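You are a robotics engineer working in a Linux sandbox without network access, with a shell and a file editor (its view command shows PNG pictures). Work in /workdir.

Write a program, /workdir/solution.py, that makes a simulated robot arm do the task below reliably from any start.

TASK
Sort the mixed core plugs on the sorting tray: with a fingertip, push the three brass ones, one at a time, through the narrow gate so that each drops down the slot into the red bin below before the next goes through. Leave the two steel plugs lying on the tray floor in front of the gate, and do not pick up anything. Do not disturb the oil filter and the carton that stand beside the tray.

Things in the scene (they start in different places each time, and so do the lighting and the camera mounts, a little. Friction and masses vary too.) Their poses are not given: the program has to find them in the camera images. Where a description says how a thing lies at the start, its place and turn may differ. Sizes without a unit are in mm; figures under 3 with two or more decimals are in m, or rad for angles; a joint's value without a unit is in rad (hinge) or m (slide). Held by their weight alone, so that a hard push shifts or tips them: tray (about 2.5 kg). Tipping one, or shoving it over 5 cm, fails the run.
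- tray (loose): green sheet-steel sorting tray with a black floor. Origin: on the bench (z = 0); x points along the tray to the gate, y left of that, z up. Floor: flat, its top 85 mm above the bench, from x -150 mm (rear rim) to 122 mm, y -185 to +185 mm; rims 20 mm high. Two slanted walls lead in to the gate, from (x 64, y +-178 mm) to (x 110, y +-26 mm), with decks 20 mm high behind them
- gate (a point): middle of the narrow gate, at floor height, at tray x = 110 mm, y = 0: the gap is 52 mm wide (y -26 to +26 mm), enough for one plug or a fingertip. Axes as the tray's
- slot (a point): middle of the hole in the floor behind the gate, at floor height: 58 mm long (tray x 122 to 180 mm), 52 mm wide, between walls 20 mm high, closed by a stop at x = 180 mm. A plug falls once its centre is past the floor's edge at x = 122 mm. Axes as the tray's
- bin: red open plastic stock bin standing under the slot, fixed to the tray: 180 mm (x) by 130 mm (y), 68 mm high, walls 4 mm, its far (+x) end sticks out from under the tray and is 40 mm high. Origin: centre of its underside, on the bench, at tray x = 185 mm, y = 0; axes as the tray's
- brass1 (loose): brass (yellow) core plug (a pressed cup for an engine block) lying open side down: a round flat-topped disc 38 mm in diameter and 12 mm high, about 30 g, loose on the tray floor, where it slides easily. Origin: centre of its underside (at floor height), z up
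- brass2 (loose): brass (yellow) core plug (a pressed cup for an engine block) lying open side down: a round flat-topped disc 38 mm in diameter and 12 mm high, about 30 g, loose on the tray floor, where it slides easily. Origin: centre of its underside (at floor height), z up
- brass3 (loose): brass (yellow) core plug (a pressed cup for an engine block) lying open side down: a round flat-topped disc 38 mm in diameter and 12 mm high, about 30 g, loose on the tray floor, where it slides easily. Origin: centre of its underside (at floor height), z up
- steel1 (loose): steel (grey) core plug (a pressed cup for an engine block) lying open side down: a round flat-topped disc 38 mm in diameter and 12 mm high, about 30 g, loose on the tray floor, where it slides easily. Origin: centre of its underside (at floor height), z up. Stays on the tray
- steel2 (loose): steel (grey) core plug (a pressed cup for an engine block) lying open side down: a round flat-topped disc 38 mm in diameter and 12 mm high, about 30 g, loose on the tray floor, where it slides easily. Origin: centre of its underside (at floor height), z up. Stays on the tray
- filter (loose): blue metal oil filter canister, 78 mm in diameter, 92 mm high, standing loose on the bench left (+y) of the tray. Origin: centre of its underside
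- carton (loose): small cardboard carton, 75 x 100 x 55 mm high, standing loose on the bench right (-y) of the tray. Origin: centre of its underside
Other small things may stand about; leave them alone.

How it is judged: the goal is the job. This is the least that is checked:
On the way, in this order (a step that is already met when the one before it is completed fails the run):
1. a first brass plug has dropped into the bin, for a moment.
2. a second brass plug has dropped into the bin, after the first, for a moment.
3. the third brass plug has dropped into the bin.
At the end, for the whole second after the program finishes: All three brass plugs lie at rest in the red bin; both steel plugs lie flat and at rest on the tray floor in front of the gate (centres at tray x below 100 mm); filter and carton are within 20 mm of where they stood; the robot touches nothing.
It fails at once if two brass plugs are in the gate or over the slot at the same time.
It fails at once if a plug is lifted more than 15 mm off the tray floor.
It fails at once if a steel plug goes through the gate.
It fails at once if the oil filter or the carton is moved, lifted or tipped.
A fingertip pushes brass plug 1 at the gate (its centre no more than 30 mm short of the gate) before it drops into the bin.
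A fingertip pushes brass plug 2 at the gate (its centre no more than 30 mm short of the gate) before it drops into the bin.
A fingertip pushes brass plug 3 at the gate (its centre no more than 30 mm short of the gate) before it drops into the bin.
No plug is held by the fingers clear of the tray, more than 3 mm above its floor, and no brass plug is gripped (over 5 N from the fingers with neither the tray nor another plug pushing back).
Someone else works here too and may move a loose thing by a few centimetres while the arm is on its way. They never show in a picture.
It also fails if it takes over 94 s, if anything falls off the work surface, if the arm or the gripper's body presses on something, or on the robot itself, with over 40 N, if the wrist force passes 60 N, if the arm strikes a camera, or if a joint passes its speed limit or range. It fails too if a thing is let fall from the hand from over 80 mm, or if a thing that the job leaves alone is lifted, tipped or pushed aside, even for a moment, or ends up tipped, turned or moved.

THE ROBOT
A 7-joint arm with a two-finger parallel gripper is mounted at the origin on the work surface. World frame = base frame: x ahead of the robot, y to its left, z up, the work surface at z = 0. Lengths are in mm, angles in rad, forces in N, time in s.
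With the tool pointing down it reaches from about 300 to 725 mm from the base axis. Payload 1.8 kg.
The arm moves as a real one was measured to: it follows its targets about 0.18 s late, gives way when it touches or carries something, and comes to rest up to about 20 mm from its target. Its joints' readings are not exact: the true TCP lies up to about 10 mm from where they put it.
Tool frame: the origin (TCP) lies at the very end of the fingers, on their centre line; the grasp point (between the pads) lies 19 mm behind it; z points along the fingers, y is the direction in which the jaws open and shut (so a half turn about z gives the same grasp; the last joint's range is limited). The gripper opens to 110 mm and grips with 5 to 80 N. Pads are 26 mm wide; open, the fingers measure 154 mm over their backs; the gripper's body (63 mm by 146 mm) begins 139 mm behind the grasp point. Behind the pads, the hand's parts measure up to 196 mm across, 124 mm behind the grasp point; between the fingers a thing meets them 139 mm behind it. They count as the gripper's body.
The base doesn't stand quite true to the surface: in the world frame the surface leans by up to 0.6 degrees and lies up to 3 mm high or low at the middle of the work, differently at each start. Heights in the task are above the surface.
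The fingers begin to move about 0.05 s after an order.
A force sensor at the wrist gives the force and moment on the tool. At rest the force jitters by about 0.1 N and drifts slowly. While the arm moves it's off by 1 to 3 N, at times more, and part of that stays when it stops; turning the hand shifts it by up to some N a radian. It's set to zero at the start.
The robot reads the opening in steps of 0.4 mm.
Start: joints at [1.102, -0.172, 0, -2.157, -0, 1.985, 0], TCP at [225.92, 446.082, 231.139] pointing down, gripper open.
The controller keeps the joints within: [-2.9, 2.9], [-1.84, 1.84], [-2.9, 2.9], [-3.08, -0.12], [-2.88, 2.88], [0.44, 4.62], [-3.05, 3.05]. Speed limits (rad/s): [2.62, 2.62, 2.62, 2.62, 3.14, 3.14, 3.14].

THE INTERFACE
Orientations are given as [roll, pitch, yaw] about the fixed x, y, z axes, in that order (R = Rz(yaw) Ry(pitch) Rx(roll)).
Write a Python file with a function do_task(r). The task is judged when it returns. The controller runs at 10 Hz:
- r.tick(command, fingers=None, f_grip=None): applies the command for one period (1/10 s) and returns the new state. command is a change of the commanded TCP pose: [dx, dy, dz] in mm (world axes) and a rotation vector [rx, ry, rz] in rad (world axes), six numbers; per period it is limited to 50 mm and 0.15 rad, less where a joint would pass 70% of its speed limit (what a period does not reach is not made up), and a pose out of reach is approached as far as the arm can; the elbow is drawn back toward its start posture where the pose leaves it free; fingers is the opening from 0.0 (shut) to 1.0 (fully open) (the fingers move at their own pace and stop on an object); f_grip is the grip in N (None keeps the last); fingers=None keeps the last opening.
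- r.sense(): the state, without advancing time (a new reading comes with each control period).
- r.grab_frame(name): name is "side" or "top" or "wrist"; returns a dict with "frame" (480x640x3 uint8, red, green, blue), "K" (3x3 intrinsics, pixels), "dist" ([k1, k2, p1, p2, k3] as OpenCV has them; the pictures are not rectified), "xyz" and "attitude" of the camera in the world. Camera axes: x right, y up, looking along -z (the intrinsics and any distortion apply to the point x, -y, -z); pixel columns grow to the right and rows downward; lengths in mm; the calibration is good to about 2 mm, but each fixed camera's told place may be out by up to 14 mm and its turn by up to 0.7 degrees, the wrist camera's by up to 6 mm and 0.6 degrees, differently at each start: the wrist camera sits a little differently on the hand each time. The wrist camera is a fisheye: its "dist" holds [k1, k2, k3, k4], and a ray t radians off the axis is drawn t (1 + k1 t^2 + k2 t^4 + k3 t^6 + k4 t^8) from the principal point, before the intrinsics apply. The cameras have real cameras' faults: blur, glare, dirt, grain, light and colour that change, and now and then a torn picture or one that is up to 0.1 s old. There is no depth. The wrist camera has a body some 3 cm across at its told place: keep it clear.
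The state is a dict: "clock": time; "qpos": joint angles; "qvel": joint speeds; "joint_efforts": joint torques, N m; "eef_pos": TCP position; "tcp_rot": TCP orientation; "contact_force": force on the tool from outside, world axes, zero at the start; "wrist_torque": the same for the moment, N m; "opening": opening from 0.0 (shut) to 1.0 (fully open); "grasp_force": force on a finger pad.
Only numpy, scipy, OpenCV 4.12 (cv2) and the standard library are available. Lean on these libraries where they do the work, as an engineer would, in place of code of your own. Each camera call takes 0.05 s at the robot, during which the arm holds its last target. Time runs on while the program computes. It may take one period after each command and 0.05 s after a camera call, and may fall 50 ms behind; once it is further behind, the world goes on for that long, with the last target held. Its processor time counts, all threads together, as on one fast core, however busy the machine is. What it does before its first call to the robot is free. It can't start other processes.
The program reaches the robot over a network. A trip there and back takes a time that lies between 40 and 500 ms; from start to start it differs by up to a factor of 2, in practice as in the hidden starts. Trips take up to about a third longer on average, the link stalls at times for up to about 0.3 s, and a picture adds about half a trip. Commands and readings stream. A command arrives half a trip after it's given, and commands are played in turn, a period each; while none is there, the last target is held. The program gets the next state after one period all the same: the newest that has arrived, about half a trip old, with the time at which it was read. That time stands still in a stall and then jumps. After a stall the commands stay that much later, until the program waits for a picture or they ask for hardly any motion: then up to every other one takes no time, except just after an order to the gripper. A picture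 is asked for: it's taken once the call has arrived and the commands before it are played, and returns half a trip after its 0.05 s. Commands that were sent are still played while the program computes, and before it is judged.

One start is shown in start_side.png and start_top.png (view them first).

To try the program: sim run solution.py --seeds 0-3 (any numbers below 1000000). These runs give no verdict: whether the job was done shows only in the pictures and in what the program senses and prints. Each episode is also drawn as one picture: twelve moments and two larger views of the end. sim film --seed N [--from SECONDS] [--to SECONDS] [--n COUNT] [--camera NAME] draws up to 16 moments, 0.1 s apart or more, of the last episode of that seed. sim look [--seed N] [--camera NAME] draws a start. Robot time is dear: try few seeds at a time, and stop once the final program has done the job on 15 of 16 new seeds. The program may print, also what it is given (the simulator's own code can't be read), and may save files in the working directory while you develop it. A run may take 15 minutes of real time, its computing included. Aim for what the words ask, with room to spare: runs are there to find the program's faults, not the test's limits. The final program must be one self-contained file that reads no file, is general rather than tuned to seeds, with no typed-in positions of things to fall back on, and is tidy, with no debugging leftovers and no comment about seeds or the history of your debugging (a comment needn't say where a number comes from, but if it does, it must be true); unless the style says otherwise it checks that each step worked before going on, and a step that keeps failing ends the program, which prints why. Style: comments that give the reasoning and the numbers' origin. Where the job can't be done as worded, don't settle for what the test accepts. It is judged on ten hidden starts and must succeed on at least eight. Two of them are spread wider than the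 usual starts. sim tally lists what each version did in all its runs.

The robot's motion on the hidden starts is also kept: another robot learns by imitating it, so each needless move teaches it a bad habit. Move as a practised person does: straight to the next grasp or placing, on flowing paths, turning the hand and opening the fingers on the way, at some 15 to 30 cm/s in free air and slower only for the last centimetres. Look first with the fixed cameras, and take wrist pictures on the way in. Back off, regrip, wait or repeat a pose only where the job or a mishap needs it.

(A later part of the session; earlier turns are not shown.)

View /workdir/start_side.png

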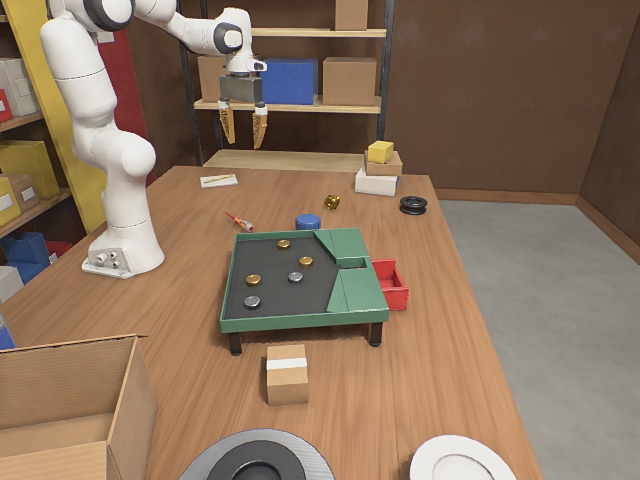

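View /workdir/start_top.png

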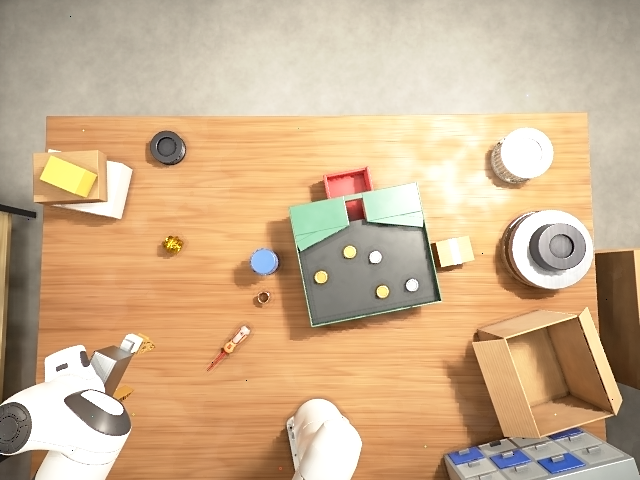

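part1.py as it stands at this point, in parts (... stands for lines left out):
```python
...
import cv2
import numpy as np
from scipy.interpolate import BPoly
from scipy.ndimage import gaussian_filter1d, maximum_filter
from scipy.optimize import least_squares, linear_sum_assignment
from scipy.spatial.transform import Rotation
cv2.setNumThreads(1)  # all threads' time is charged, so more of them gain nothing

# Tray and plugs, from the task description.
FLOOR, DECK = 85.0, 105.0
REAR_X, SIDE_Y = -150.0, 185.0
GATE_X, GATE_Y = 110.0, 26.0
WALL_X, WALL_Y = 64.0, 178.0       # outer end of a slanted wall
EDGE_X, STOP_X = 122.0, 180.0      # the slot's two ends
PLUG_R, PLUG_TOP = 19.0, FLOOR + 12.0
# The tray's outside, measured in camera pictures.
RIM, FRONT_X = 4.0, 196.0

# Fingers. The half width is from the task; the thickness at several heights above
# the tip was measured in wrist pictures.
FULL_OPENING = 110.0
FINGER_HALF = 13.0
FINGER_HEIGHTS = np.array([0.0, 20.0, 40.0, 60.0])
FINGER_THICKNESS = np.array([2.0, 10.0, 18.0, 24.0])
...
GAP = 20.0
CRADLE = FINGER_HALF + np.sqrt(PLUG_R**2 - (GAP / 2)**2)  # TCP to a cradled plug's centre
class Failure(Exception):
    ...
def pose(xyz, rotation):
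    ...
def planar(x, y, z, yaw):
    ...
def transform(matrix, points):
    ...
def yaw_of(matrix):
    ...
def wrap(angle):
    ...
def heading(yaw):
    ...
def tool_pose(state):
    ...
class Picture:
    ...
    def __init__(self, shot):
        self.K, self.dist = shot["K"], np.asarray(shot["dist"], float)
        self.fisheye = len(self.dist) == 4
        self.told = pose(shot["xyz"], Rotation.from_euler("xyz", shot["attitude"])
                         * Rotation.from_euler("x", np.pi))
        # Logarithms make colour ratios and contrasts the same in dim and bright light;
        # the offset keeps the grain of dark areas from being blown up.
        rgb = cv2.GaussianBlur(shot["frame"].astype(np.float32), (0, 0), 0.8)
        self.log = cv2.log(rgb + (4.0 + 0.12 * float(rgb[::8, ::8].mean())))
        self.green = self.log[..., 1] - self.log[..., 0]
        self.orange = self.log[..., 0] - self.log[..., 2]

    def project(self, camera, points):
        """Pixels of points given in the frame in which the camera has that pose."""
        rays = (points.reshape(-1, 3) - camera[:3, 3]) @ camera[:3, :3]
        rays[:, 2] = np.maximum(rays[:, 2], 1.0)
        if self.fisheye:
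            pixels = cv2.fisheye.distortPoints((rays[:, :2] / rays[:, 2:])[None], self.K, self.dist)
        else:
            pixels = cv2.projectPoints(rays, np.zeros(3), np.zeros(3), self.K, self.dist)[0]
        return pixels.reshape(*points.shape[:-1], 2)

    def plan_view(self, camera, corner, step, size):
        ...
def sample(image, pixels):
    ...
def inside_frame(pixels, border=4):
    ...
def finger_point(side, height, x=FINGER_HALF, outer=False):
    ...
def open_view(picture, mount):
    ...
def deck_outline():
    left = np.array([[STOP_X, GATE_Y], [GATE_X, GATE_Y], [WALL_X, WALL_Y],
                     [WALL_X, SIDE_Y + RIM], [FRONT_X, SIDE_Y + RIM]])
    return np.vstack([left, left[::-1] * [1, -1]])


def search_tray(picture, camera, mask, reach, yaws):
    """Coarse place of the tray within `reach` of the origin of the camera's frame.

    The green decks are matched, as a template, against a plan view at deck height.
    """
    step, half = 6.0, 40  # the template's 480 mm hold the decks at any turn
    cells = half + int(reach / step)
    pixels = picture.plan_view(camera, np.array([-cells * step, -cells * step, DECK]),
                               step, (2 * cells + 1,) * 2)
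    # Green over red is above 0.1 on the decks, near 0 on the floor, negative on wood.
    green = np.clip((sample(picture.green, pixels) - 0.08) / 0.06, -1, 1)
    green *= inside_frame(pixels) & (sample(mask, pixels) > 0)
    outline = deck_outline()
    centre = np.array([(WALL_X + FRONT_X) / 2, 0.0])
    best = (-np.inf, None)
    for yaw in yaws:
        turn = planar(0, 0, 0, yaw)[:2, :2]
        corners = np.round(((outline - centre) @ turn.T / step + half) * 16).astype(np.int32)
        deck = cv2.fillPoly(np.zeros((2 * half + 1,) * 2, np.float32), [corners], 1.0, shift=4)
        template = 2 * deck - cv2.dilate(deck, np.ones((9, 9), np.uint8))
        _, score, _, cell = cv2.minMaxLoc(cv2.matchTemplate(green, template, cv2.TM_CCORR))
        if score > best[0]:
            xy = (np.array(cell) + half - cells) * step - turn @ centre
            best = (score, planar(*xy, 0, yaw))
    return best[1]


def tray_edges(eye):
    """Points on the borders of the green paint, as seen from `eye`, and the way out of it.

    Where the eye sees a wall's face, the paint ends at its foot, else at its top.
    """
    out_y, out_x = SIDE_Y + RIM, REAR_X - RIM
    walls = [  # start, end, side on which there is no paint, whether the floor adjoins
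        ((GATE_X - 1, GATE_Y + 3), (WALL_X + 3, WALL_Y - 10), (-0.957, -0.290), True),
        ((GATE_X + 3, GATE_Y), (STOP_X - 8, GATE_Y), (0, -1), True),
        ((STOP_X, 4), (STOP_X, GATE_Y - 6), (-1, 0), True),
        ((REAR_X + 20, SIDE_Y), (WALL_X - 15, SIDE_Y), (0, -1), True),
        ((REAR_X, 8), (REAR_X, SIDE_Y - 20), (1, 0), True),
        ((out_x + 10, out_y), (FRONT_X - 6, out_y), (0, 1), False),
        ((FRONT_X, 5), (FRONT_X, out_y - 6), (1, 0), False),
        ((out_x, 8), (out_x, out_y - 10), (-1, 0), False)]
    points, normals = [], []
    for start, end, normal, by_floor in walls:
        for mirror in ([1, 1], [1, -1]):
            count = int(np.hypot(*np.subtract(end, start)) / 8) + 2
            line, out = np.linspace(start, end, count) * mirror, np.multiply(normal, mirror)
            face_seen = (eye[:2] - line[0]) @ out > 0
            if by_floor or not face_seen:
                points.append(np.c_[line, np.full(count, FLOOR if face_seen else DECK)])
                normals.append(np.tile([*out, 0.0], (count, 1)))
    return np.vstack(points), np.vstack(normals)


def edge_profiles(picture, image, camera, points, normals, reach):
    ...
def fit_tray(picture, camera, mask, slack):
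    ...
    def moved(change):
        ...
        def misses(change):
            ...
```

```bash
cd /workdir; python3 - <<'E'
s=open('part1.py').read()
s=s.replace("RIM, FRONT_X = 4.0, 196.0","OUTER_REAR, OUTER_FRONT, OUTER_SIDE = -154.0, 196.5, 189.5")
s=s.replace("[WALL_X, SIDE_Y + RIM], [FRONT_X, SIDE_Y + RIM]]","[WALL_X, OUTER_SIDE], [OUTER_FRONT, OUTER_SIDE]]").replace("(WALL_X + FRONT_X)","(WALL_X + OUTER_FRONT)")
a=s.index("        # Logarithms");b=s.index("    def project")
s=s[:a]+'''        rgb = cv2.GaussianBlur(shot["frame"].astype(np.float32), (0, 0), 0.8)
        level = float(rgb[::8, ::8].mean()) + 1.0
        # Logarithms make colour ratios and contrasts the same in dim and bright light;
        # the offset keeps the grain of dark areas from being blown up.
        self.log = cv2.log(rgb + (4.0 + 0.12 * level))
        self.green = self.log[..., 1] - self.log[..., 0]
        self.orange = self.log[..., 0] - self.log[..., 2]
        # For placing edges a plain difference is better: blur doesn't shift its steps.
        self.paint = (rgb[..., 1] - rgb[..., 0]) / level

'''+s[b:]
a=s.index("def tray_edges")
s=s[:a]+'''def tray_edges():
    """Points on the tray's edges, each with the level direction in which green falls off."""
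    lines = [  # left half only: start, end, direction, height; corners are left out
        ((GATE_X - 1, GATE_Y + 3), (WALL_X + 3, WALL_Y - 10), WALL_NORMAL, DECK),
        ((GATE_X + 3, GATE_Y), (STOP_X - 4, GATE_Y), (0, -1), DECK),
        ((STOP_X, 4), (STOP_X, GATE_Y - 4), (-1, 0), DECK),
        ((EDGE_X, 3), (EDGE_X, GATE_Y - 7), (1, 0), FLOOR),  # black floor against red bin
        ((OUTER_REAR + 10, OUTER_SIDE), (OUTER_FRONT - 6, OUTER_SIDE), (0, 1), DECK),
        ((OUTER_FRONT, 5), (OUTER_FRONT, OUTER_SIDE - 6), (1, 0), DECK),
        ((OUTER_REAR, 8), (OUTER_REAR, OUTER_SIDE - 10), (-1, 0), DECK)]
    points, normals = [], []
    for start, end, normal, z in lines:
        count = int(np.hypot(*np.subtract(end, start)) / 8) + 2
        points.append(np.c_[np.linspace(start, end, count), np.full(count, z)])
        normals.append(np.tile([*normal, 0.0], (count, 1)))
    return [np.vstack(half + [part * [1, -1, 1] for part in half]) for half in (points, normals)]


def nearest_edges(picture, camera, points, normals, reach):
    """The steepest fall of green within `reach` pixels across each model edge point."""
    pixels = picture.project(camera, points)
    along = picture.project(camera, points + np.cross(normals, [0, 0, 1.0])) - pixels
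    along /= np.linalg.norm(along, axis=1, keepdims=True) + 1e-9
    across = along[:, ::-1] * [1, -1]
    outward = picture.project(camera, points + normals) - pixels
    across *= np.sign((outward * across).sum(1))[:, None]
    shifts = np.arange(-reach - 1, reach + 1.1, 0.5)
    line = pixels[:, None] + shifts[:, None] * across[:, None]
    profile = sum(sample(picture.paint, line + k * along[:, None]) for k in (-2, 0, 2)) / 3
    fall = profile[:, :-4] - profile[:, 4:]
    return pixels + shifts[2:-2][fall.argmax(1), None] * across, across, fall.max(1)


def fit_tray(picture, camera, mask, slack):
    """Refine the camera's pose in the tray frame on the tray's edges.

    `slack` is how far the tray may plausibly be turned and shifted (3 + 3 numbers).
    Returns the pose and the share of the clear edge points that agree with it, which
    is low for a torn picture or a wrong fit.
    """
    def moved(change):
        return pose(change[3:], Rotation.from_rotvec(change[:3])) @ camera

    def misses(change):
        return ((picture.project(moved(change), points) - found) * across).sum(1)

    points, normals = tray_edges()
    pixels = picture.project(camera, points)
    seen = inside_frame(pixels, 8) & (sample(mask, pixels[None])[0] > 0)
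    if seen.sum() < 40:
        return camera, 0.0
    points, normals = points[seen], normals[seen]
    change = np.zeros(6)
    for reach in (12, 6, 4) if picture.fisheye else (4, 3):
        found, across, fall = nearest_edges(picture, moved(change), points, normals, reach)
        weight, scatter = np.clip(fall / 0.08, 0, 1), reach / 5
        change = least_squares(lambda c: np.r_[weight * misses(c), c / slack * scatter], change,
                               loss="cauchy", f_scale=scatter, x_scale=slack, max_nfev=6).x
    agree = np.abs(misses(change)) < 1.3
    return moved(change), weight[agree].sum() / max(weight.sum(), 0.5 * len(weight))


# ---------------------------------------------------------------- finding tips and plugs

def tip_shift(picture, orange, mount):
    """How far the fingertips lie from where the told mount puts them, in camera axes.

    The outline of the last 40 mm of the orange fingers is matched against `orange`.
    """
    heights = FINGER_HEIGHTS[:3]
    drawn = np.zeros((480, 640), np.uint8)
    for side in (-1, 1):
        corners = np.vstack([finger_point(side, heights, outer=True), finger_point(side, heights),
                             finger_point(side, heights, x=-FINGER_HALF)])
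        hull = cv2.convexHull(np.round(picture.project(mount, corners) * 16).astype(np.int32))
        cv2.fillConvexPoly(drawn, hull, 255, cv2.LINE_AA, shift=4)
    tip = np.linalg.inv(mount)[:3, 3]
    u, v = np.round(picture.project(mount, np.array([FINGER_HALF, 0, 0]))).astype(int)
    reach = 11  # pixels: 6 mm and 0.6 degrees of mount error, with a little to spare
    shape = drawn[v - 8:v + 20, u - 50:u + 50].astype(np.float32)
    window = orange[v - 8 - reach:v + 20 + reach, u - 50 - reach:u + 50 + reach]
    # Matching slopes, not areas, makes the background's own colour drop out.
    score = sum(cv2.matchTemplate(cv2.Sobel(window, -1, *axis), cv2.Sobel(shape, -1, *axis),
                                  cv2.TM_CCORR) for axis in ((1, 0), (0, 1)))
    return np.r_[(peak_near(score, np.unravel_index(score.argmax(), score.shape)) - reach)
                 * np.linalg.norm(tip) / picture.K[0, 0], 0.0]


def peak_near(score, cell):
    """(column, row) of a score map's peak, to a fraction of a cell."""
    row, column = cell
    patch = cv2.getRectSubPix(score, (5, 5), (float(column), float(row)))
    moments = cv2.moments(np.maximum(patch - np.median(patch), 0) + 1e-9)
    return np.array([column - 2 + moments["m10"] / moments["m00"],
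                     row - 2 + moments["m01"] / moments["m00"]])


def wall_distance(points):
    """Distance from points on the floor to the nearest rim, slanted wall or slot wall."""
    x, y = points[..., 0] - GATE_X, np.abs(points[..., 1]) - GATE_Y
    slanted = x * WALL_NORMAL[0] + y * WALL_NORMAL[1]
    beside_slanted = x * WALL_NORMAL[1] - y * WALL_NORMAL[0] > 0
    front = np.where(beside_slanted, slanted, np.where(x > 0, -y, np.hypot(x, y)))
    front = np.where((x > 0) & (y > 0), -y, front)
    return np.minimum(front, np.minimum(points[..., 0] - REAR_X, SIDE_Y - np.abs(points[..., 1])))


class FloorView:
    """The plug-sized bright discs in a plan view of the tray floor."""

    STEP = 1.5
    CORNER = np.array([REAR_X - 9, -SIDE_Y - 9])
    SIZE = (208, 260)

    def __init__(self, picture, camera, mask):
        # Seen aslant, a plug's outline is its top plus its side: centred at half height.
        pixels = picture.plan_view(camera, np.r_[self.CORNER, (FLOOR + PLUG_TOP) / 2 + 1],
                                   self.STEP, self.SIZE)
        seen = (inside_frame(pixels) & (sample(mask, pixels) > 0)).astype(np.float32)
        log = sample(picture.log, pixels)
        # Red and green carry both metals' brightness. Slopes are levelled off, so that the
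        # score counts how much of a ring is there, not how bright it is.
        bright = cv2.GaussianBlur(log[..., 0] + log[..., 1], (0, 0), 1.0)
        slopes = [cv2.Sobel(bright, -1, *axis) / 8 for axis in ((1, 0), (0, 1))]
        scale = seen / (np.hypot(*slopes) + 0.04)
        x, y = np.meshgrid(*[np.arange(-16, 17, dtype=np.float32) * self.STEP] * 2)
        radius = np.hypot(x, y) + 1e-6
        ring = np.exp(-0.5 * ((radius - PLUG_R) / 1.5)**2)
        ring /= ring.sum()
        self.visible = cv2.filter2D(seen, -1, ring)
        score = sum(cv2.filter2D(slope * scale, -1, -ring * axis / radius)
                    for slope, axis in zip(slopes, (x, y))) / np.maximum(self.visible, 0.6)
        self.discs = []  # rows of x, y, score, yellowness
        yellow = (log[..., 0] + log[..., 1]) / 2 - log[..., 2]
        peaks = (score > 0.3) & (score == maximum_filter(score, 19)) & (self.visible > 0.55)
        for cell in zip(*np.nonzero(peaks)):
            at = peak_near(score, cell)
            xy = self.CORNER + at * self.STEP
            if wall_distance(xy) > PLUG_R - 5 and xy[0] < EDGE_X + 5:
                tint, shown = (cv2.getRectSubPix(m, (33, 33), tuple(at)) for m in (yellow, seen))
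                inner, outer = (radius < 16) & (shown > 0.5), (radius > 23) & (shown > 0.5)
                if inner.any() and outer.any():
                    # The black floor around the plug shows the colour of the light.
                    self.discs.append([*xy, score[cell],
                                       np.median(tint[inner]) - np.median(tint[outer])])
        self.discs = np.array(sorted(self.discs, key=lambda disc: -disc[2])).reshape(-1, 4)

    def shows(self, xy):
        """Whether a plug at xy would be in plain view."""
        return sample(self.visible, ((xy - self.CORNER) / self.STEP)[None, None])[0, 0] > 0.85
'''
s=s.replace("EDGE_X, STOP_X =","WALL_NORMAL = np.array([GATE_Y - WALL_Y, WALL_X - GATE_X]) / np.hypot(WALL_Y - GATE_Y, GATE_X - WALL_X)\nEDGE_X, STOP_X =")
open('part1.py','w').write(s)
E
cat > t1.py <<'E'
from part1 import *
import pickle,glob,time,sys
np.set_printoptions(precision=2,suppress=True,linewidth=250)
rows=[];O=[]
for fn in sorted(glob.glob('d/p2_*')):
    log,pics=pickle.load(open(fn,'rb'))[:2];print(fn)
    p=Picture(pics[0][1]);full=np.ones((480,640),np.uint8)
    C=planar(600,0,0,0);T=C@search_tray(p,np.linalg.inv(C)@p.told,full,400,np.arange(-1,1.01,.07))
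    cam,q=fit_tray(p,np.linalg.inv(T)@p.told,full,np.array([.002,.002,.1,20,20,5]));T=p.told@np.linalg.inv(cam)
    d0=FloorView(p,cam,full).discs;print('top',q,d0.tolist().__len__(),*d0)
    mount0=pose([73.21,-22.85,-222.21],Rotation.from_matrix([[-0.0004, -0.9761, -0.2172], [1.0, -0.0005, 0.0005], [-0.0006, -0.2172, 0.9761]]));acc=0
    for n,f,s,i in pics:
        if n!='wrist':continue
        t0=time.process_time()
        p=Picture(f);acc=acc+p.orange
        sh=tip_shift(p,acc,mount0);mount=mount0@planar(*-sh,0)
        m=open_view(p,mount);cam=np.linalg.inv(T)@p.told;t1=time.process_time()
        S=search_tray(p,cam,m,200,np.arange(-.15,.16,.05));t2=time.process_time()
        cam,q=fit_tray(p,np.linalg.inv(S)@cam,m,np.array([.03,.03,.1,20,20,10]));t3=time.process_time()
        d=FloorView(p,cam,m).discs;t4=time.process_time()
        k=np.linalg.norm(d[:,None,:2]-d0[:,:2],axis=2).argmin(1);d[:,:2]-=d0[k,:2]
        print('%.2f'%q,tip_shift(p,p.orange,mount0)[:2].round(1),sh[:2].round(1),int((t4-t0)*1e3),*[f'{k[j]}:({d[j,0]:.1f} {d[j,1]:.1f} s{d[j,2]:.2f} y{d[j,3]:.2f})' for j in np.argsort(k)])
    im=cv2.resize(cv2.normalize(acc[230:350,260:420],None,0,255,cv2.NORM_MINMAX).astype(np.uint8),None,fx=4,fy=4,interpolation=cv2.INTER_CUBIC);im=cv2.cvtColor(im,cv2.COLOR_GRAY2BGR)
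    for sd in(-1,1):
        for u in p.project(mount,np.vstack([finger_point(sd,FINGER_HEIGHTS,outer=True),finger_point(sd,FINGER_HEIGHTS),finger_point(sd,FINGER_HEIGHTS,x=-13)])): cv2.circle(im,tuple(((u-[260,230]+.5)*4).astype(int).tolist()),2,(0,0,255),-1)
    O.append(im)
cv2.imwrite('m.png',np.vstack([np.hstack(O[:3]),np.hstack(O[3:6])]))
E
OMP_NUM_THREADS=1 python3 t1.py
```

View /workdir/m.png

```text
d/p2_389027.pk
top 0.9921157 10 [-61.79 139.21   0.85   0.32] [-98.17  36.22   0.85   0.29] [ 24.22 126.9    0.85  -0.05] [ 27.53 -76.43   0.84   0.27] [-35.08 -53.74   0.83  -0.05] [ 43.26 163.97   0.38  -0.02] [105.97   1.95   0.33  -0.03] [  51.29 -122.7     0.32   -0.01] [ -7.78 158.2    0.31  -0.  ] [59.81 99.34  0.3  -0.  ]
0.98 [-1.2 -0.7] [-1.2 -0.7] 87 0:(-2.7 -0.2 s0.86 y0.58) 0:(-39.6 23.2 s0.32 y0.00) 0:(-64.1 23.4 s0.31 y-0.00) 1:(-2.5 -1.5 s0.86 y0.63) 2:(-1.4 -0.4 s0.84 y0.04) 3:(0.6 -3.5 s0.87 y0.62) 4:(-0.8 -3.3 s0.86 y0.03) 4:(-87.4 -94.1 s0.31 y0.02) 5:(-0.3 -0.5 s0.43 y0.03) 7:(-7.5 -24.8 s0.37 y0.00) 8:(5.6 4.3 s0.30 y0.00) 9:(-0.3 4.7 s0.32 y0.00)
0.97 [-1.6  0.4] [-1.4 -0.3] 73 0:(-2.9 -0.0 s0.84 y0.55) 2:(-1.6 -0.1 s0.80 y0.05) 3:(-0.2 -3.7 s0.86 y0.61) 4:(-1.3 -3.8 s0.83 y0.03) 4:(-84.7 -91.6 s0.31 y0.01) 5:(-0.6 -0.8 s0.41 y0.03) 7:(-11.6 -33.6 s0.39 y0.01) 8:(4.8 2.9 s0.30 y0.00) 9:(-4.1 0.7 s0.31 y0.00)
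1.00 [-1.4 -1. ] [-1.4 -0.6] 68 2:(-3.5 0.2 s0.83 y0.04) 3:(-2.0 -3.3 s0.88 y0.65) 5:(-0.5 -1.9 s0.36 y0.01) 7:(5.8 8.8 s0.37 y0.01) 7:(-4.2 -26.8 s0.37 y0.01) 7:(15.8 35.2 s0.33 y0.01) 9:(-5.9 -1.6 s0.32 y0.00) 9:(15.5 -44.7 s0.30 y0.00)
0.98 [-1.3 -1. ] [-1.3 -0.7] 65 2:(-4.2 0.5 s0.83 y0.05) 3:(40.9 8.1 s0.40 y0.01) 6:(-35.9 40.1 s0.34 y0.01) 6:(2.3 -0.9 s0.35 y0.01) 7:(0.5 3.4 s0.37 y0.01) 7:(-7.7 -24.6 s0.43 y0.00) 7:(7.2 25.2 s0.35 y0.00)
0.94 [-0.8 -0.7] [-1.2 -0.7] 70 0:(-2.7 2.2 s0.89 y0.65) 0:(-55.5 17.1 s0.37 y0.00) 1:(-3.5 2.3 s0.86 y0.56) 1:(33.6 -22.4 s0.32 y0.01) 2:(-2.6 1.5 s0.87 y0.04) 3:(-0.1 -1.9 s0.87 y0.66) 4:(-1.1 -1.7 s0.77 y0.03) 7:(-8.7 -37.0 s0.47 y0.01) 7:(4.7 5.4 s0.33 y0.00) 8:(-2.7 1.3 s0.33 y0.00) 9:(-3.4 1.5 s0.32 y0.01)
0.99 [-0.9 -0.5] [-1.2 -0.6] 61 0:(-2.1 1.6 s0.88 y0.64) 0:(-58.9 15.8 s0.35 y0.00) 0:(-28.7 13.9 s0.30 y-0.00) 1:(-25.6 -48.1 s0.37 y0.01) 1:(-2.9 1.0 s0.85 y0.59) 2:(0.1 2.6 s0.87 y0.03) 3:(0.1 -1.8 s0.83 y0.57) 4:(-1.1 -1.4 s0.79 y0.04) 6:(18.9 2.2 s0.47 y-0.03) 7:(-13.1 -36.6 s0.31 y0.00) 7:(0.0 -2.8 s0.31 y0.01) 8:(-10.0 -16.2 s0.34 y-0.00)
d/p2_409882.pk
top 1.0 7 [  8.71 134.22   0.87   0.35] [-30.    21.42   0.86   0.35] [-97.22 -48.68   0.86   0.32] [-48.24 -88.2    0.83  -0.08] [ 37.51 -89.14   0.83  -0.08] [-122.37 -159.55    0.33   -0.03] [  45.02 -160.96    0.31   -0.  ]
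0.78 [-0.4 -3.2] [-0.4 -3.2] 73 0:(-1.3 1.1 s0.87 y0.53) 0:(-135.2 27.4 s0.42 y-0.01) 0:(34.0 26.9 s0.41 y-0.02) 1:(-0.6 -1.0 s0.85 y0.45) 2:(-2.2 -1.7 s0.85 y0.40) 2:(-30.7 90.1 s0.33 y-0.00) 2:(-27.6 -37.8 s0.34 y-0.01) 2:(-31.0 34.6 s0.34 y-0.01) 3:(-1.0 -2.3 s0.85 y-0.06) 4:(0.3 -2.5 s0.86 y-0.05) 4:(33.4 27.9 s0.32 y0.00) 5:(-3.6 10.3 s0.40 y-0.01) 6:(-6.7 15.7 s0.34 y-0.01)
0.84 [-0.3 -3.3] [-0.3 -3.3] 60 0:(-1.5 1.5 s0.85 y0.54) 0:(34.2 26.7 s0.48 y-0.03) 0:(-101.2 24.8 s0.31 y-0.00) 0:(-84.5 25.3 s0.31 y-0.00) 0:(-36.8 26.8 s0.32 y-0.02) 1:(-1.8 -0.9 s0.83 y0.39) 2:(-29.9 32.5 s0.49 y-0.02) 2:(-3.7 -2.6 s0.76 y0.07) 2:(-30.0 -36.6 s0.33 y-0.02) 3:(-2.3 -2.8 s0.82 y-0.07) 4:(33.0 25.4 s0.33 y-0.00) 4:(-1.3 -2.5 s0.84 y-0.06) 5:(-2.5 -0.3 s0.42 y-0.01) 5:(-5.8 42.3 s0.35 y-0.00) 6:(-10.0 10.6 s0.36 y-0.01)
0.87 [-1.4 -3.5] [-0.6 -3.3] 71 0:(-3.3 2.5 s0.86 y0.52) 0:(36.2 23.8 s0.45 y-0.00) 0:(-63.9 24.2 s0.41 y-0.00) 3:(-5.8 -1.1 s0.80 y-0.08) 3:(40.4 7.6 s0.32 y0.00) 4:(-2.7 -2.0 s0.83 y-0.07) 4:(35.6 24.1 s0.31 y-0.00) 4:(66.1 84.9 s0.41 y-0.00) 5:(3.6 -1.9 s0.44 y-0.04) 6:(1.4 12.1 s0.33 y-0.00)
0.91 [-0.3 -2.9] [-0.5 -3.2] 65 0:(-4.3 2.1 s0.87 y0.61) 0:(36.4 16.9 s0.42 y-0.01) 0:(60.3 -63.2 s0.32 y-0.00) 4:(35.4 28.5 s0.37 y0.00) 6:(-25.4 2.3 s0.40 y-0.02)
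0.85 [-1.9 -3.4] [-0.9 -3.2] 71 0:(-3.8 3.2 s0.88 y0.55) 0:(37.8 15.0 s0.38 y-0.01) 0:(-129.6 16.7 s0.37 y0.00) 1:(-1.9 -0.0 s0.86 y0.49) 2:(-3.2 -1.9 s0.84 y0.18) 2:(-29.3 74.8 s0.30 y-0.00) 3:(-8.1 26.8 s0.38 y-0.01) 4:(0.1 -1.4 s0.82 y-0.06) 4:(32.8 41.3 s0.37 y-0.00) 4:(-36.7 -25.6 s0.36 y0.00) 6:(-0.1 0.2 s0.35 y-0.00)
0.97 [-0.5 -2.6] [-0.8 -3.1] 69 0:(-1.2 4.2 s0.86 y0.57) 0:(-132.4 13.9 s0.40 y-0.00) 1:(-1.5 1.4 s0.84 y0.50) 2:(-3.1 0.4 s0.83 y0.44) 2:(-28.9 34.9 s0.37 y-0.01) 2:(-22.2 -40.7 s0.48 y-0.01) 2:(41.8 9.0 s0.32 y-0.00) 3:(-1.5 0.1 s0.81 y-0.04) 4:(-0.0 0.1 s0.82 y-0.06) 4:(-41.7 12.6 s0.35 y0.00) 6:(-4.4 0.5 s0.35 y-0.01) 6:(5.0 30.5 s0.34 y-0.00)
d/p2_410140.pk
top 1.0 7 [  22.45 -120.5     0.84   -0.01] [ 28.58 119.72   0.83   0.36] [-59.99 -88.81   0.83   0.31] [-21.79  51.23   0.82   0.33] [-84.68  22.31   0.8    0.02] [-123.1   160.06    0.45   -0.  ] [ 43.08 161.94   0.38  -0.02]
0.99 [-5.1  2.5] [-5.1  2.5] 68 0:(0.3 -4.5 s0.88 y0.01) 0:(37.6 16.5 s0.35 y-0.01) 1:(34.4 -28.2 s0.41 y-0.00) 1:(-0.2 -0.5 s0.88 y0.72) 2:(-62.5 -51.3 s0.42 y-0.00) 2:(-64.0 -23.2 s0.33 y0.00) 2:(-1.7 -3.6 s0.88 y0.75) 2:(-62.1 -3.3 s0.32 y0.00) 3:(123.3 -48.3 s0.30 y-0.01) 3:(-0.4 -1.5 s0.81 y0.80) 4:(-40.0 36.9 s0.34 y0.00) 4:(36.4 -23.9 s0.38 y0.00) 4:(16.7 37.7 s0.34 y0.01) 4:(-42.1 -15.6 s0.31 y0.01) 4:(-2.1 -2.0 s0.86 y-0.02) 5:(23.6 0.7 s0.56 y0.01) 5:(72.2 1.1 s0.42 y0.01) 6:(-50.1 -1.3 s0.43 y-0.00) 6:(0.3 -1.4 s0.48 y0.00)
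0.91 [-5.   2.7] [-5.   2.6] 68 0:(0.3 -4.6 s0.86 y0.02) 0:(37.2 22.7 s0.37 y0.00) 1:(34.8 -26.2 s0.39 y0.00) 1:(0.1 -0.2 s0.83 y0.69) 2:(-64.0 -53.3 s0.41 y-0.00) 2:(-60.5 -20.6 s0.34 y0.00) 2:(-1.9 -3.7 s0.87 y0.75) 2:(-60.9 -4.3 s0.34 y0.00) 3:(24.5 -35.4 s0.34 y-0.00) 3:(123.2 -46.8 s0.34 y-0.01) 3:(-0.9 -1.2 s0.83 y0.74) 4:(-16.8 39.4 s0.40 y-0.00) 4:(24.3 -36.2 s0.31 y0.00) 4:(-2.2 -1.6 s0.84 y-0.02) 5:(50.3 1.9 s0.52 y0.03) 5:(69.3 1.8 s0.49 y0.01) 6:(-48.1 -1.8 s0.39 y0.00) 6:(-0.1 -1.8 s0.45 y0.00)
0.96 [-5.9  2.4] [-5.3  2.5] 68 0:(-2.7 -3.4 s0.88 y0.00) 0:(37.0 17.2 s0.36 y-0.00) 0:(3.9 72.6 s0.30 y0.00) 1:(-2.6 0.1 s0.80 y0.57) 1:(34.9 -26.5 s0.35 y0.01) 1:(46.1 -61.9 s0.30 y-0.01) 1:(-6.2 -42.2 s0.40 y-0.04) 2:(-4.6 -2.2 s0.90 y0.77) 2:(-63.7 -61.8 s0.39 y-0.00) 3:(20.7 -15.1 s0.31 y-0.00) 3:(18.9 -42.2 s0.39 y0.00) 3:(126.4 -52.1 s0.33 y-0.01) 6:(-41.0 -3.8 s0.47 y-0.03) 6:(-63.0 1.0 s0.55 y-0.02) 6:(-0.2 -3.2 s0.38 y-0.02)
1.00 [-4.5  2.3] [-5.1  2.5] 66 0:(-5.0 -2.3 s0.91 y0.00) 0:(56.3 87.7 s0.41 y0.00) 0:(37.6 18.3 s0.31 y0.00) 0:(22.9 -33.9 s0.31 y0.00) 1:(34.4 -30.4 s0.36 y0.00) 6:(-21.0 1.1 s0.55 y-0.02)
0.74 [-4.4  2.3] [-5.   2.5] 59 0:(0.8 -3.7 s0.77 y-0.02) 0:(-1.4 42.0 s0.50 y-0.00) 0:(37.1 18.7 s0.34 y0.00) 1:(-0.8 1.3 s0.86 y0.62) 1:(33.5 -28.6 s0.35 y0.01) 3:(-1.1 0.6 s0.83 y0.58) 3:(125.4 -54.7 s0.31 y-0.01) 4:(-1.9 -0.0 s0.86 y-0.02) 5:(30.6 -8.4 s0.49 y0.00)
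0.68 [-6.6  3.7] [-5.   2.5] 70 0:(9.7 -3.9 s0.81 y-0.01) 0:(-33.4 18.8 s0.53 y0.00) 0:(28.4 -39.8 s0.40 y0.02) 1:(-68.1 44.1 s0.42 y0.00) 1:(41.1 -30.2 s0.37 y-0.01) 1:(10.6 3.2 s0.88 y0.74) 2:(-61.0 32.6 s0.31 y0.01) 3:(8.8 3.6 s0.86 y0.66) 3:(-13.1 -34.5 s0.33 y-0.02) 4:(-40.4 1.2 s0.42 y0.00) 4:(4.1 3.0 s0.89 y-0.07) 5:(-4.9 4.6 s0.54 y0.00) 5:(-4.3 -24.2 s0.56 y0.00) 6:(-39.7 -4.1 s0.31 y0.00)
d/p2_414275.pk
top 1.0 7 [ 3.9  14.25  0.82  0.25] [-76.7   24.37   0.81   0.03] [  26.76 -123.84    0.8     0.05] [-29.53 -72.85   0.8    0.24] [-69.18 105.93   0.8    0.25] [-123.6   154.22    0.31    0.01] [104.41   1.17   0.3    0.  ]
0.69 [ 1.2 -6.5] [ 1.2 -6.5] 82 0:(2.8 -6.6 s0.90 y0.77) 1:(-48.9 -35.6 s0.45 y-0.01) 1:(-51.1 3.3 s0.47 y-0.01) 1:(0.1 -6.0 s0.88 y-0.07) 1:(17.1 35.8 s0.36 y0.01) 2:(2.0 -7.0 s0.89 y-0.06) 2:(34.2 23.0 s0.38 y-0.00) 2:(40.1 41.6 s0.33 y-0.01) 3:(0.9 -7.0 s0.92 y0.81) 3:(-94.7 -79.7 s0.37 y0.00) 3:(-95.8 -38.5 s0.32 y0.00) 4:(122.5 48.5 s0.37 y-0.01) 4:(-57.0 -27.7 s0.36 y0.00) 4:(9.1 53.9 s0.40 y-0.00) 4:(84.7 55.0 s0.34 y-0.01) 4:(-0.2 -2.2 s0.90 y0.77) 5:(-6.0 3.5 s0.54 y-0.01) 6:(-0.7 -0.2 s0.31 y-0.00)
0.67 [ 1.1 -5.3] [ 1.1 -6. ] 75 0:(2.1 -10.2 s0.90 y0.75) 1:(-0.5 -9.8 s0.88 y-0.07) 1:(-44.4 -29.1 s0.40 y-0.00) 1:(-46.5 -13.6 s0.41 y-0.00) 1:(19.8 33.2 s0.36 y-0.01) 2:(33.9 22.6 s0.40 y-0.00) 2:(1.2 -9.1 s0.83 y-0.06) 2:(-36.8 -29.7 s0.30 y0.02) 3:(-92.1 -80.6 s0.38 y0.00) 3:(0.8 -10.6 s0.89 y0.75) 3:(-93.2 -51.3 s0.33 y0.00) 4:(85.4 54.0 s0.38 y-0.01) 4:(121.4 51.9 s0.35 y-0.01) 4:(-1.7 -4.6 s0.89 y0.74) 4:(14.9 51.3 s0.45 y-0.00) 5:(7.4 1.1 s0.45 y-0.00) 5:(48.4 4.0 s0.42 y-0.00) 5:(24.1 8.6 s0.45 y-0.00)
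0.89 [ 1.6 -5.4] [ 1.3 -5.7] 78 0:(-3.2 -1.3 s0.84 y0.84) 0:(46.2 0.0 s0.32 y0.00) 2:(33.7 22.1 s0.37 y0.00) 2:(-2.3 -4.1 s0.87 y-0.06) 3:(9.9 40.6 s0.52 y-0.01) 3:(38.0 -12.3 s0.47 y-0.01) 3:(-4.9 -2.4 s0.90 y0.70) 4:(7.7 57.3 s0.46 y-0.02) 4:(82.0 55.8 s0.42 y-0.00) 4:(113.6 51.7 s0.36 y0.00) 4:(43.9 10.6 s0.33 y-0.00) 6:(-0.9 1.0 s0.36 y-0.02)
0.97 [ 1.8 -5.7] [ 1.5 -5.7] 78 2:(16.4 -27.7 s0.37 y-0.01) 4:(102.1 57.8 s0.52 y0.00) 4:(22.8 51.6 s0.45 y-0.02) 6:(-33.8 -58.6 s0.48 y-0.02) 6:(3.0 -1.4 s0.41 y-0.04) 6:(-27.1 25.6 s0.39 y-0.00)
0.72 [ 2.3 -6.5] [ 1.5 -5.8] 81 0:(5.3 1.7 s0.90 y0.75) 1:(2.0 5.0 s0.89 y-0.05) 1:(-45.6 2.2 s0.31 y0.00) 2:(4.9 -2.7 s0.80 y-0.06) 2:(23.9 -34.0 s0.36 y0.01) 2:(-10.8 37.4 s0.42 y-0.01) 2:(39.2 24.6 s0.32 y0.00) 4:(2.6 7.8 s0.88 y0.42) 4:(120.5 44.7 s0.31 y-0.01) 4:(3.2 53.1 s0.52 y-0.01) 4:(16.7 -37.4 s0.31 y-0.00) 4:(46.4 7.7 s0.35 y-0.00) 5:(13.9 -24.4 s0.33 y-0.00) 6:(2.3 0.6 s0.40 y-0.02)
0.94 [ 1.8 -6.2] [ 1.5 -5.8] 83 0:(-0.2 1.0 s0.86 y0.76) 1:(-1.4 1.8 s0.81 y-0.05) 1:(-49.5 -48.1 s0.32 y0.00) 1:(-49.8 22.6 s0.40 y-0.00) 2:(0.7 -1.8 s0.77 y-0.05) 3:(-92.9 -15.0 s0.32 y0.00) 3:(-1.0 -0.6 s0.84 y0.78) 4:(-1.2 3.8 s0.82 y0.53) 4:(10.0 -41.5 s0.32 y-0.00) 4:(10.8 46.8 s0.32 y-0.01) 5:(1.0 -6.5 s0.58 y-0.03) 5:(2.8 -30.6 s0.50 y-0.01) 6:(-2.5 -2.9 s0.41 y-0.02)
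d/p2_416198.pk
top 0.9803115 15 [  36.05 -111.03    0.88   -0.05] [-45.73 -61.99   0.88   0.3 ] [26.25 88.34  0.87  0.27] [-66.12  97.43   0.86   0.25] [-79.75  21.49   0.86  -0.03] [103.41  -0.74   0.42  -0.03] [ 46.13 149.49   0.38  -0.02] [  46.2  -155.27    0.37   -0.01] [ 51.4  129.52   0.35  -0.02] [-64.49 149.4    0.32  -0.03] [-108.05  158.62    0.32   -0.02] [-124.42  148.61    0.32   -0.04] [ -7.69 158.53   0.31  -0.03] [-44.86  49.41   0.31  -0.01] [-85.72 156.17   0.31  -0.01]
0.88 [1.2 2.9] [1.2 2.9] 66 0:(0.2 -3.4 s0.84 y0.06) 1:(-1.4 -2.5 s0.83 y0.47) 1:(-82.4 -90.1 s0.36 y0.02) 2:(-0.4 -0.1 s0.87 y0.46) 3:(-2.5 0.5 s0.86 y0.43) 4:(-2.6 -0.8 s0.81 y-0.01) 4:(-50.9 -51.6 s0.33 y0.03) 4:(-50.4 -20.7 s0.32 y0.04) 6:(1.8 3.5 s0.33 y0.02) 11:(-4.5 3.1 s0.32 y0.02)
0.97 [0.4 2.7] [0.9 2.9] 76 0:(-0.8 -3.9 s0.82 y0.05) 1:(-2.3 -3.7 s0.83 y0.53) 1:(-81.6 -86.2 s0.35 y0.01) 2:(-0.9 -0.3 s0.83 y0.40) 4:(-2.7 -0.9 s0.79 y0.04) 6:(2.8 1.8 s0.33 y0.02) 12:(-2.9 -6.6 s0.31 y0.04)
0.98 [1.1 3.3] [1. 3.] 68 0:(-2.4 -3.8 s0.76 y0.05) 1:(41.4 -10.3 s0.35 y0.01) 2:(-3.7 -0.1 s0.85 y0.38) 5:(-66.9 -18.7 s0.35 y0.05) 6:(1.2 0.8 s0.41 y0.04)
0.94 [1.2 2.8] [1. 3.] 67 5:(2.8 -2.4 s0.46 y-0.05)
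0.92 [1.2 3.6] [1.  3.1] 76 0:(-0.1 -2.0 s0.80 y0.00) 2:(-1.1 1.6 s0.56 y0.04) 3:(-3.1 3.1 s0.79 y0.20) 4:(-2.4 1.9 s0.82 y0.06) 6:(2.3 0.1 s0.35 y0.02) 7:(-1.8 -0.9 s0.41 y0.02)
0.98 [1.  2.9] [1.  3.1] 72 0:(0.2 -1.5 s0.82 y0.05) 1:(-1.1 -0.5 s0.84 y0.47) 2:(0.6 1.8 s0.73 y0.17) 3:(-2.6 2.6 s0.53 y0.04) 4:(-2.1 1.3 s0.71 y0.03) 7:(-2.9 -0.7 s0.32 y0.02)
d/p2_418157.pk
top 1.0 7 [ -38.93 -103.96    0.85    0.4 ] [15.3  -5.06  0.85  0.37] [-52.77  62.4    0.84  -0.02] [ -8.22 138.17   0.84  -0.02] [-77.84 -10.     0.84   0.39] [ 38.79 157.21   0.42  -0.  ] [104.05  -5.28   0.35  -0.02]
0.96 [ 0.1 -0.5] [ 0.1 -0.5] 77 0:(-0.9 -3.7 s0.86 y0.68) 0:(84.2 -47.1 s0.33 y-0.01) 0:(-80.6 -47.1 s0.30 y0.00) 1:(-0.2 -1.8 s0.86 y0.67) 2:(-1.6 -0.8 s0.84 y-0.00) 3:(-38.9 21.5 s0.32 y0.01) 3:(-1.3 1.4 s0.84 y-0.01) 4:(-1.7 -1.9 s0.85 y0.69) 5:(2.4 -0.6 s0.50 y-0.00) 5:(25.6 -67.0 s0.31 y-0.00)
0.99 [ 0.2 -0.8] [ 0.1 -0.7] 77 0:(-1.7 -3.2 s0.87 y0.69) 0:(84.9 -45.3 s0.37 y-0.00) 0:(-80.5 -48.1 s0.31 y0.00) 1:(-0.5 -1.4 s0.84 y0.67) 2:(-2.4 0.2 s0.79 y-0.00) 3:(-1.3 2.3 s0.81 y-0.01) 3:(-40.7 20.7 s0.36 y0.00) 4:(-2.5 -1.4 s0.82 y0.68) 4:(-11.3 42.1 s0.35 y-0.01) 4:(-44.8 -10.8 s0.37 y-0.00) 5:(3.0 -3.3 s0.54 y-0.00) 5:(29.2 -79.1 s0.33 y-0.00) 6:(-30.9 65.6 s0.32 y0.00)
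0.98 [-0.2  0.5] [ 0.  -0.3] 71 0:(-4.4 -2.0 s0.88 y0.70) 0:(-43.2 -47.4 s0.32 y0.00) 0:(86.2 -44.8 s0.37 y-0.00) 1:(-3.8 -0.0 s0.85 y0.67) 3:(-46.6 17.0 s0.51 y-0.02) 3:(-3.5 2.8 s0.87 y-0.00) 5:(2.4 -4.3 s0.48 y-0.00) 5:(28.6 -79.1 s0.31 y0.00) 6:(-0.2 1.4 s0.41 y-0.00) 6:(-31.8 -64.0 s0.31 y0.01) 6:(-38.2 -83.6 s0.31 y0.01)
0.97 [ 0.3 -0.8] [ 0.1 -0.4] 75 0:(83.6 -46.6 s0.45 y-0.00) 0:(95.9 -6.1 s0.31 y-0.00) 3:(-4.0 3.0 s0.89 y0.01) 5:(2.0 -1.8 s0.46 y-0.00) 6:(-24.5 27.8 s0.46 y0.00) 6:(2.5 2.0 s0.41 y-0.06)
0.87 [ 1.5 -1.9] [ 0.1 -0.7] 77 0:(84.3 -54.1 s0.45 y-0.00) 1:(-1.3 0.8 s0.82 y0.64) 2:(-2.7 2.7 s0.87 y-0.01) 3:(-2.4 4.7 s0.89 y-0.01) 3:(-110.1 14.6 s0.42 y-0.00) 3:(-47.6 17.6 s0.40 y0.00) 4:(-3.2 1.5 s0.84 y0.66) 5:(1.2 -8.3 s0.49 y-0.01) 5:(26.9 -69.7 s0.34 y0.00) 6:(-28.9 56.2 s0.40 y0.00) 6:(-34.3 -70.4 s0.31 y-0.00)
0.97 [ 0.7 -1.6] [ 0.3 -0.8] 84 0:(-1.3 -0.5 s0.85 y0.67) 0:(81.8 -54.0 s0.34 y-0.00) 1:(-0.6 1.2 s0.82 y0.61) 2:(-1.8 2.6 s0.84 y-0.00) 2:(-65.9 87.2 s0.38 y-0.00) 3:(-0.9 5.1 s0.88 y-0.02) 3:(-50.2 16.9 s0.42 y0.00) 4:(-2.4 1.3 s0.79 y0.66) 4:(-40.4 -21.3 s0.32 y-0.00) 4:(-45.4 -2.9 s0.30 y-0.00) 5:(-4.5 -10.8 s0.30 y-0.00) 6:(-31.7 72.2 s0.48 y0.01) 6:(-35.1 53.3 s0.48 y-0.00) 6:(-28.6 26.7 s0.39 y0.00) 6:(-41.1 -86.4 s0.30 y-0.00)
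d/p2_440166.pk
top 0.992126 10 [12.46 90.77  0.87 -0.05] [-55.27 -70.81   0.87  -0.05] [ 26.16 -32.1    0.85   0.39] [-55.04  72.24   0.85   0.4 ] [-97.98  -4.33   0.84   0.37] [-121.36 -159.39    0.43   -0.04] [  41.12 -159.41    0.34   -0.  ] [104.84  -2.48   0.33  -0.01] [-121.69  -48.21    0.33   -0.02] [-120.78  159.21    0.31   -0.03]
0.78 [-1.8  1.5] [-1.8  1.5] 79 0:(-0.7 0.6 s0.83 y-0.03) 1:(-1.4 -2.1 s0.81 y-0.03) 2:(-0.3 -1.5 s0.85 y0.46) 3:(-1.9 0.5 s0.81 y0.39) 4:(-2.0 -0.8 s0.68 y0.08) 4:(-18.6 38.6 s0.36 y0.01) 5:(3.0 3.8 s0.40 y0.01) 6:(0.8 6.7 s0.37 y0.00) 7:(-3.1 0.6 s0.41 y-0.00) 8:(2.9 -26.1 s0.39 y-0.01) 8:(1.2 4.4 s0.33 y-0.00)
0.64 [-1.9  1.4] [-1.8  1.4] 79 0:(5.6 1.3 s0.83 y-0.03) 0:(35.9 69.8 s0.30 y0.00) 0:(-48.3 68.4 s0.33 y0.00) 0:(44.7 24.9 s0.35 y-0.00) 1:(4.9 -2.3 s0.74 y-0.03) 2:(6.5 -1.2 s0.82 y0.42) 3:(-21.7 -36.0 s0.33 y-0.02) 3:(3.9 1.1 s0.79 y0.48) 3:(-17.3 40.6 s0.32 y-0.00) 4:(3.4 -0.4 s0.55 y0.03) 5:(8.6 4.1 s0.42 y0.01) 5:(7.4 36.6 s0.31 y0.00) 6:(6.3 5.9 s0.39 y0.00) 7:(2.9 1.7 s0.46 y-0.00) 8:(0.1 11.5 s0.34 y-0.00) 8:(6.4 -24.7 s0.35 y-0.01)
0.89 [-1.9  1.4] [-1.9  1.4] 81 0:(-2.7 1.5 s0.86 y-0.03) 0:(40.0 23.1 s0.32 y-0.00) 1:(39.0 16.3 s0.31 y-0.01) 2:(-1.7 -0.6 s0.74 y0.20) 5:(6.7 2.8 s0.34 y-0.03) 6:(2.0 5.0 s0.30 y0.00) 7:(0.4 -1.4 s0.35 y0.00) 9:(70.6 -1.8 s0.33 y0.00)
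0.96 [-2.   1.7] [-1.8  1.5] 73 2:(36.3 -58.5 s0.33 y0.01) 6:(-9.0 5.2 s0.38 y0.00)
0.80 [-2.3  1.7] [-1.9  1.6] 66 0:(-1.7 2.6 s0.85 y-0.03) 0:(32.0 52.7 s0.34 y0.00) 1:(40.9 -7.7 s0.35 y0.01) 2:(0.6 0.3 s0.79 y0.60) 2:(46.1 -3.2 s0.42 y0.00) 2:(-43.0 -10.3 s0.32 y-0.00) 3:(-2.4 2.7 s0.86 y0.57) 4:(-3.0 1.5 s0.84 y0.40) 6:(-18.3 2.6 s0.32 y0.01) 6:(24.5 66.7 s0.32 y0.00) 6:(2.5 1.9 s0.35 y0.00) 7:(-0.8 -3.0 s0.45 y-0.00) 8:(5.1 4.3 s0.40 y-0.00) 9:(2.3 -5.8 s0.30 y0.01)
0.93 [-2.3  1.9] [-2.   1.6] 69 0:(-0.4 3.1 s0.81 y-0.03) 1:(-0.9 0.3 s0.77 y-0.03) 2:(1.0 1.3 s0.82 y0.61) 2:(42.8 -9.1 s0.34 y-0.00) 2:(-22.1 -36.6 s0.32 y-0.00) 3:(-1.9 2.9 s0.83 y0.57) 4:(-2.0 1.8 s0.80 y0.47) 4:(-23.4 38.6 s0.31 y0.00) 6:(19.8 55.1 s0.40 y-0.00) 6:(-59.9 3.6 s0.35 y0.00) 6:(0.3 0.3 s0.32 y0.00) 8:(3.1 -35.1 s0.48 y0.01) 9:(-0.8 -12.7 s0.30 y0.00)
d/p2_446448.pk
top 0.99209917 11 [-53.35 -74.9    0.86  -0.07] [-40.85  22.78   0.86  -0.05] [25.81 37.12  0.86  0.39] [   6.3  -120.3     0.85    0.36] [-71.64 118.21   0.82   0.34] [-114.04  148.55    0.46   -0.02] [ 37.49 160.54   0.37  -0.03] [-114.2   105.54    0.34   -0.04] [73.58 -4.18  0.32  0.03] [-112.35   63.      0.31   -0.01] [  47.6  -145.4     0.31   -0.04]
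0.91 [2.3 1. ] [2.3 1. ] 71 0:(-0.3 -3.4 s0.85 y-0.01) 0:(-71.8 -78.0 s0.33 y0.01) 1:(-1.3 -1.5 s0.81 y-0.00) 2:(0.1 -1.5 s0.81 y0.30) 3:(1.2 -3.9 s0.86 y0.49) 4:(-2.8 0.4 s0.78 y0.27) 4:(1.8 44.6 s0.31 y0.01) 5:(-6.7 14.9 s0.36 y0.00) 6:(2.8 1.3 s0.32 y0.00) 9:(-6.8 -9.4 s0.33 y0.00) 10:(-2.8 -4.3 s0.35 y0.00)
0.97 [2.3 1.5] [2.3 1.2] 58 0:(-0.9 -3.3 s0.85 y-0.00) 0:(-67.7 -76.0 s0.34 y0.02) 1:(-1.2 -0.8 s0.81 y0.00) 2:(0.3 -0.8 s0.78 y0.46) 2:(39.4 35.0 s0.30 y0.00) 3:(0.7 -3.8 s0.85 y0.53) 4:(-3.3 1.0 s0.77 y0.32) 4:(4.0 42.8 s0.34 y-0.02) 5:(10.3 14.5 s0.34 y0.02) 6:(0.7 1.7 s0.36 y0.00) 10:(-0.8 3.6 s0.40 y0.00)
0.93 [2.4 1.2] [2.3 1.2] 56 2:(-2.4 -0.1 s0.79 y0.43) 3:(-2.2 -3.2 s0.79 y0.33) 5:(31.7 13.6 s0.37 y-0.02)
0.98 [2.2 0.8] [2.3 1.1] 55 4:(33.5 43.8 s0.30 y0.01) 6:(13.1 -41.5 s0.33 y0.02) 6:(7.6 -11.8 s0.32 y-0.01) 10:(-16.1 -11.3 s0.40 y-0.00) 10:(18.9 68.6 s0.30 y0.02)
0.62 [1.8 1.2] [2.2 1.1] 58 1:(-6.5 2.9 s0.73 y-0.00) 2:(5.9 5.5 s0.78 y0.46) 2:(52.3 20.1 s0.33 y0.00) 3:(-7.3 -0.3 s0.81 y0.47) 4:(28.0 25.1 s0.35 y0.00) 4:(-6.8 2.1 s0.76 y0.36) 5:(2.2 0.8 s0.37 y0.00) 6:(12.9 -15.3 s0.31 y0.01) 7:(-0.5 -8.8 s0.31 y0.00) 9:(-17.8 -73.4 s0.45 y-0.00) 9:(-6.0 -13.8 s0.32 y0.00) 10:(8.3 53.5 s0.34 y0.02) 10:(-19.0 -12.6 s0.32 y-0.01) 10:(-5.4 0.1 s0.31 y0.00)
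0.95 [2.5 1.2] [2.3 1.1] 59 0:(-1.7 -0.8 s0.81 y0.01) 1:(-0.9 1.3 s0.82 y-0.01) 2:(44.4 4.6 s0.32 y0.01) 2:(0.1 1.8 s0.82 y0.50) 3:(1.1 -1.7 s0.82 y0.52) 4:(-1.7 2.8 s0.83 y0.53) 5:(-2.1 -2.0 s0.33 y0.00) 10:(-6.2 -14.8 s0.33 y0.01)
```

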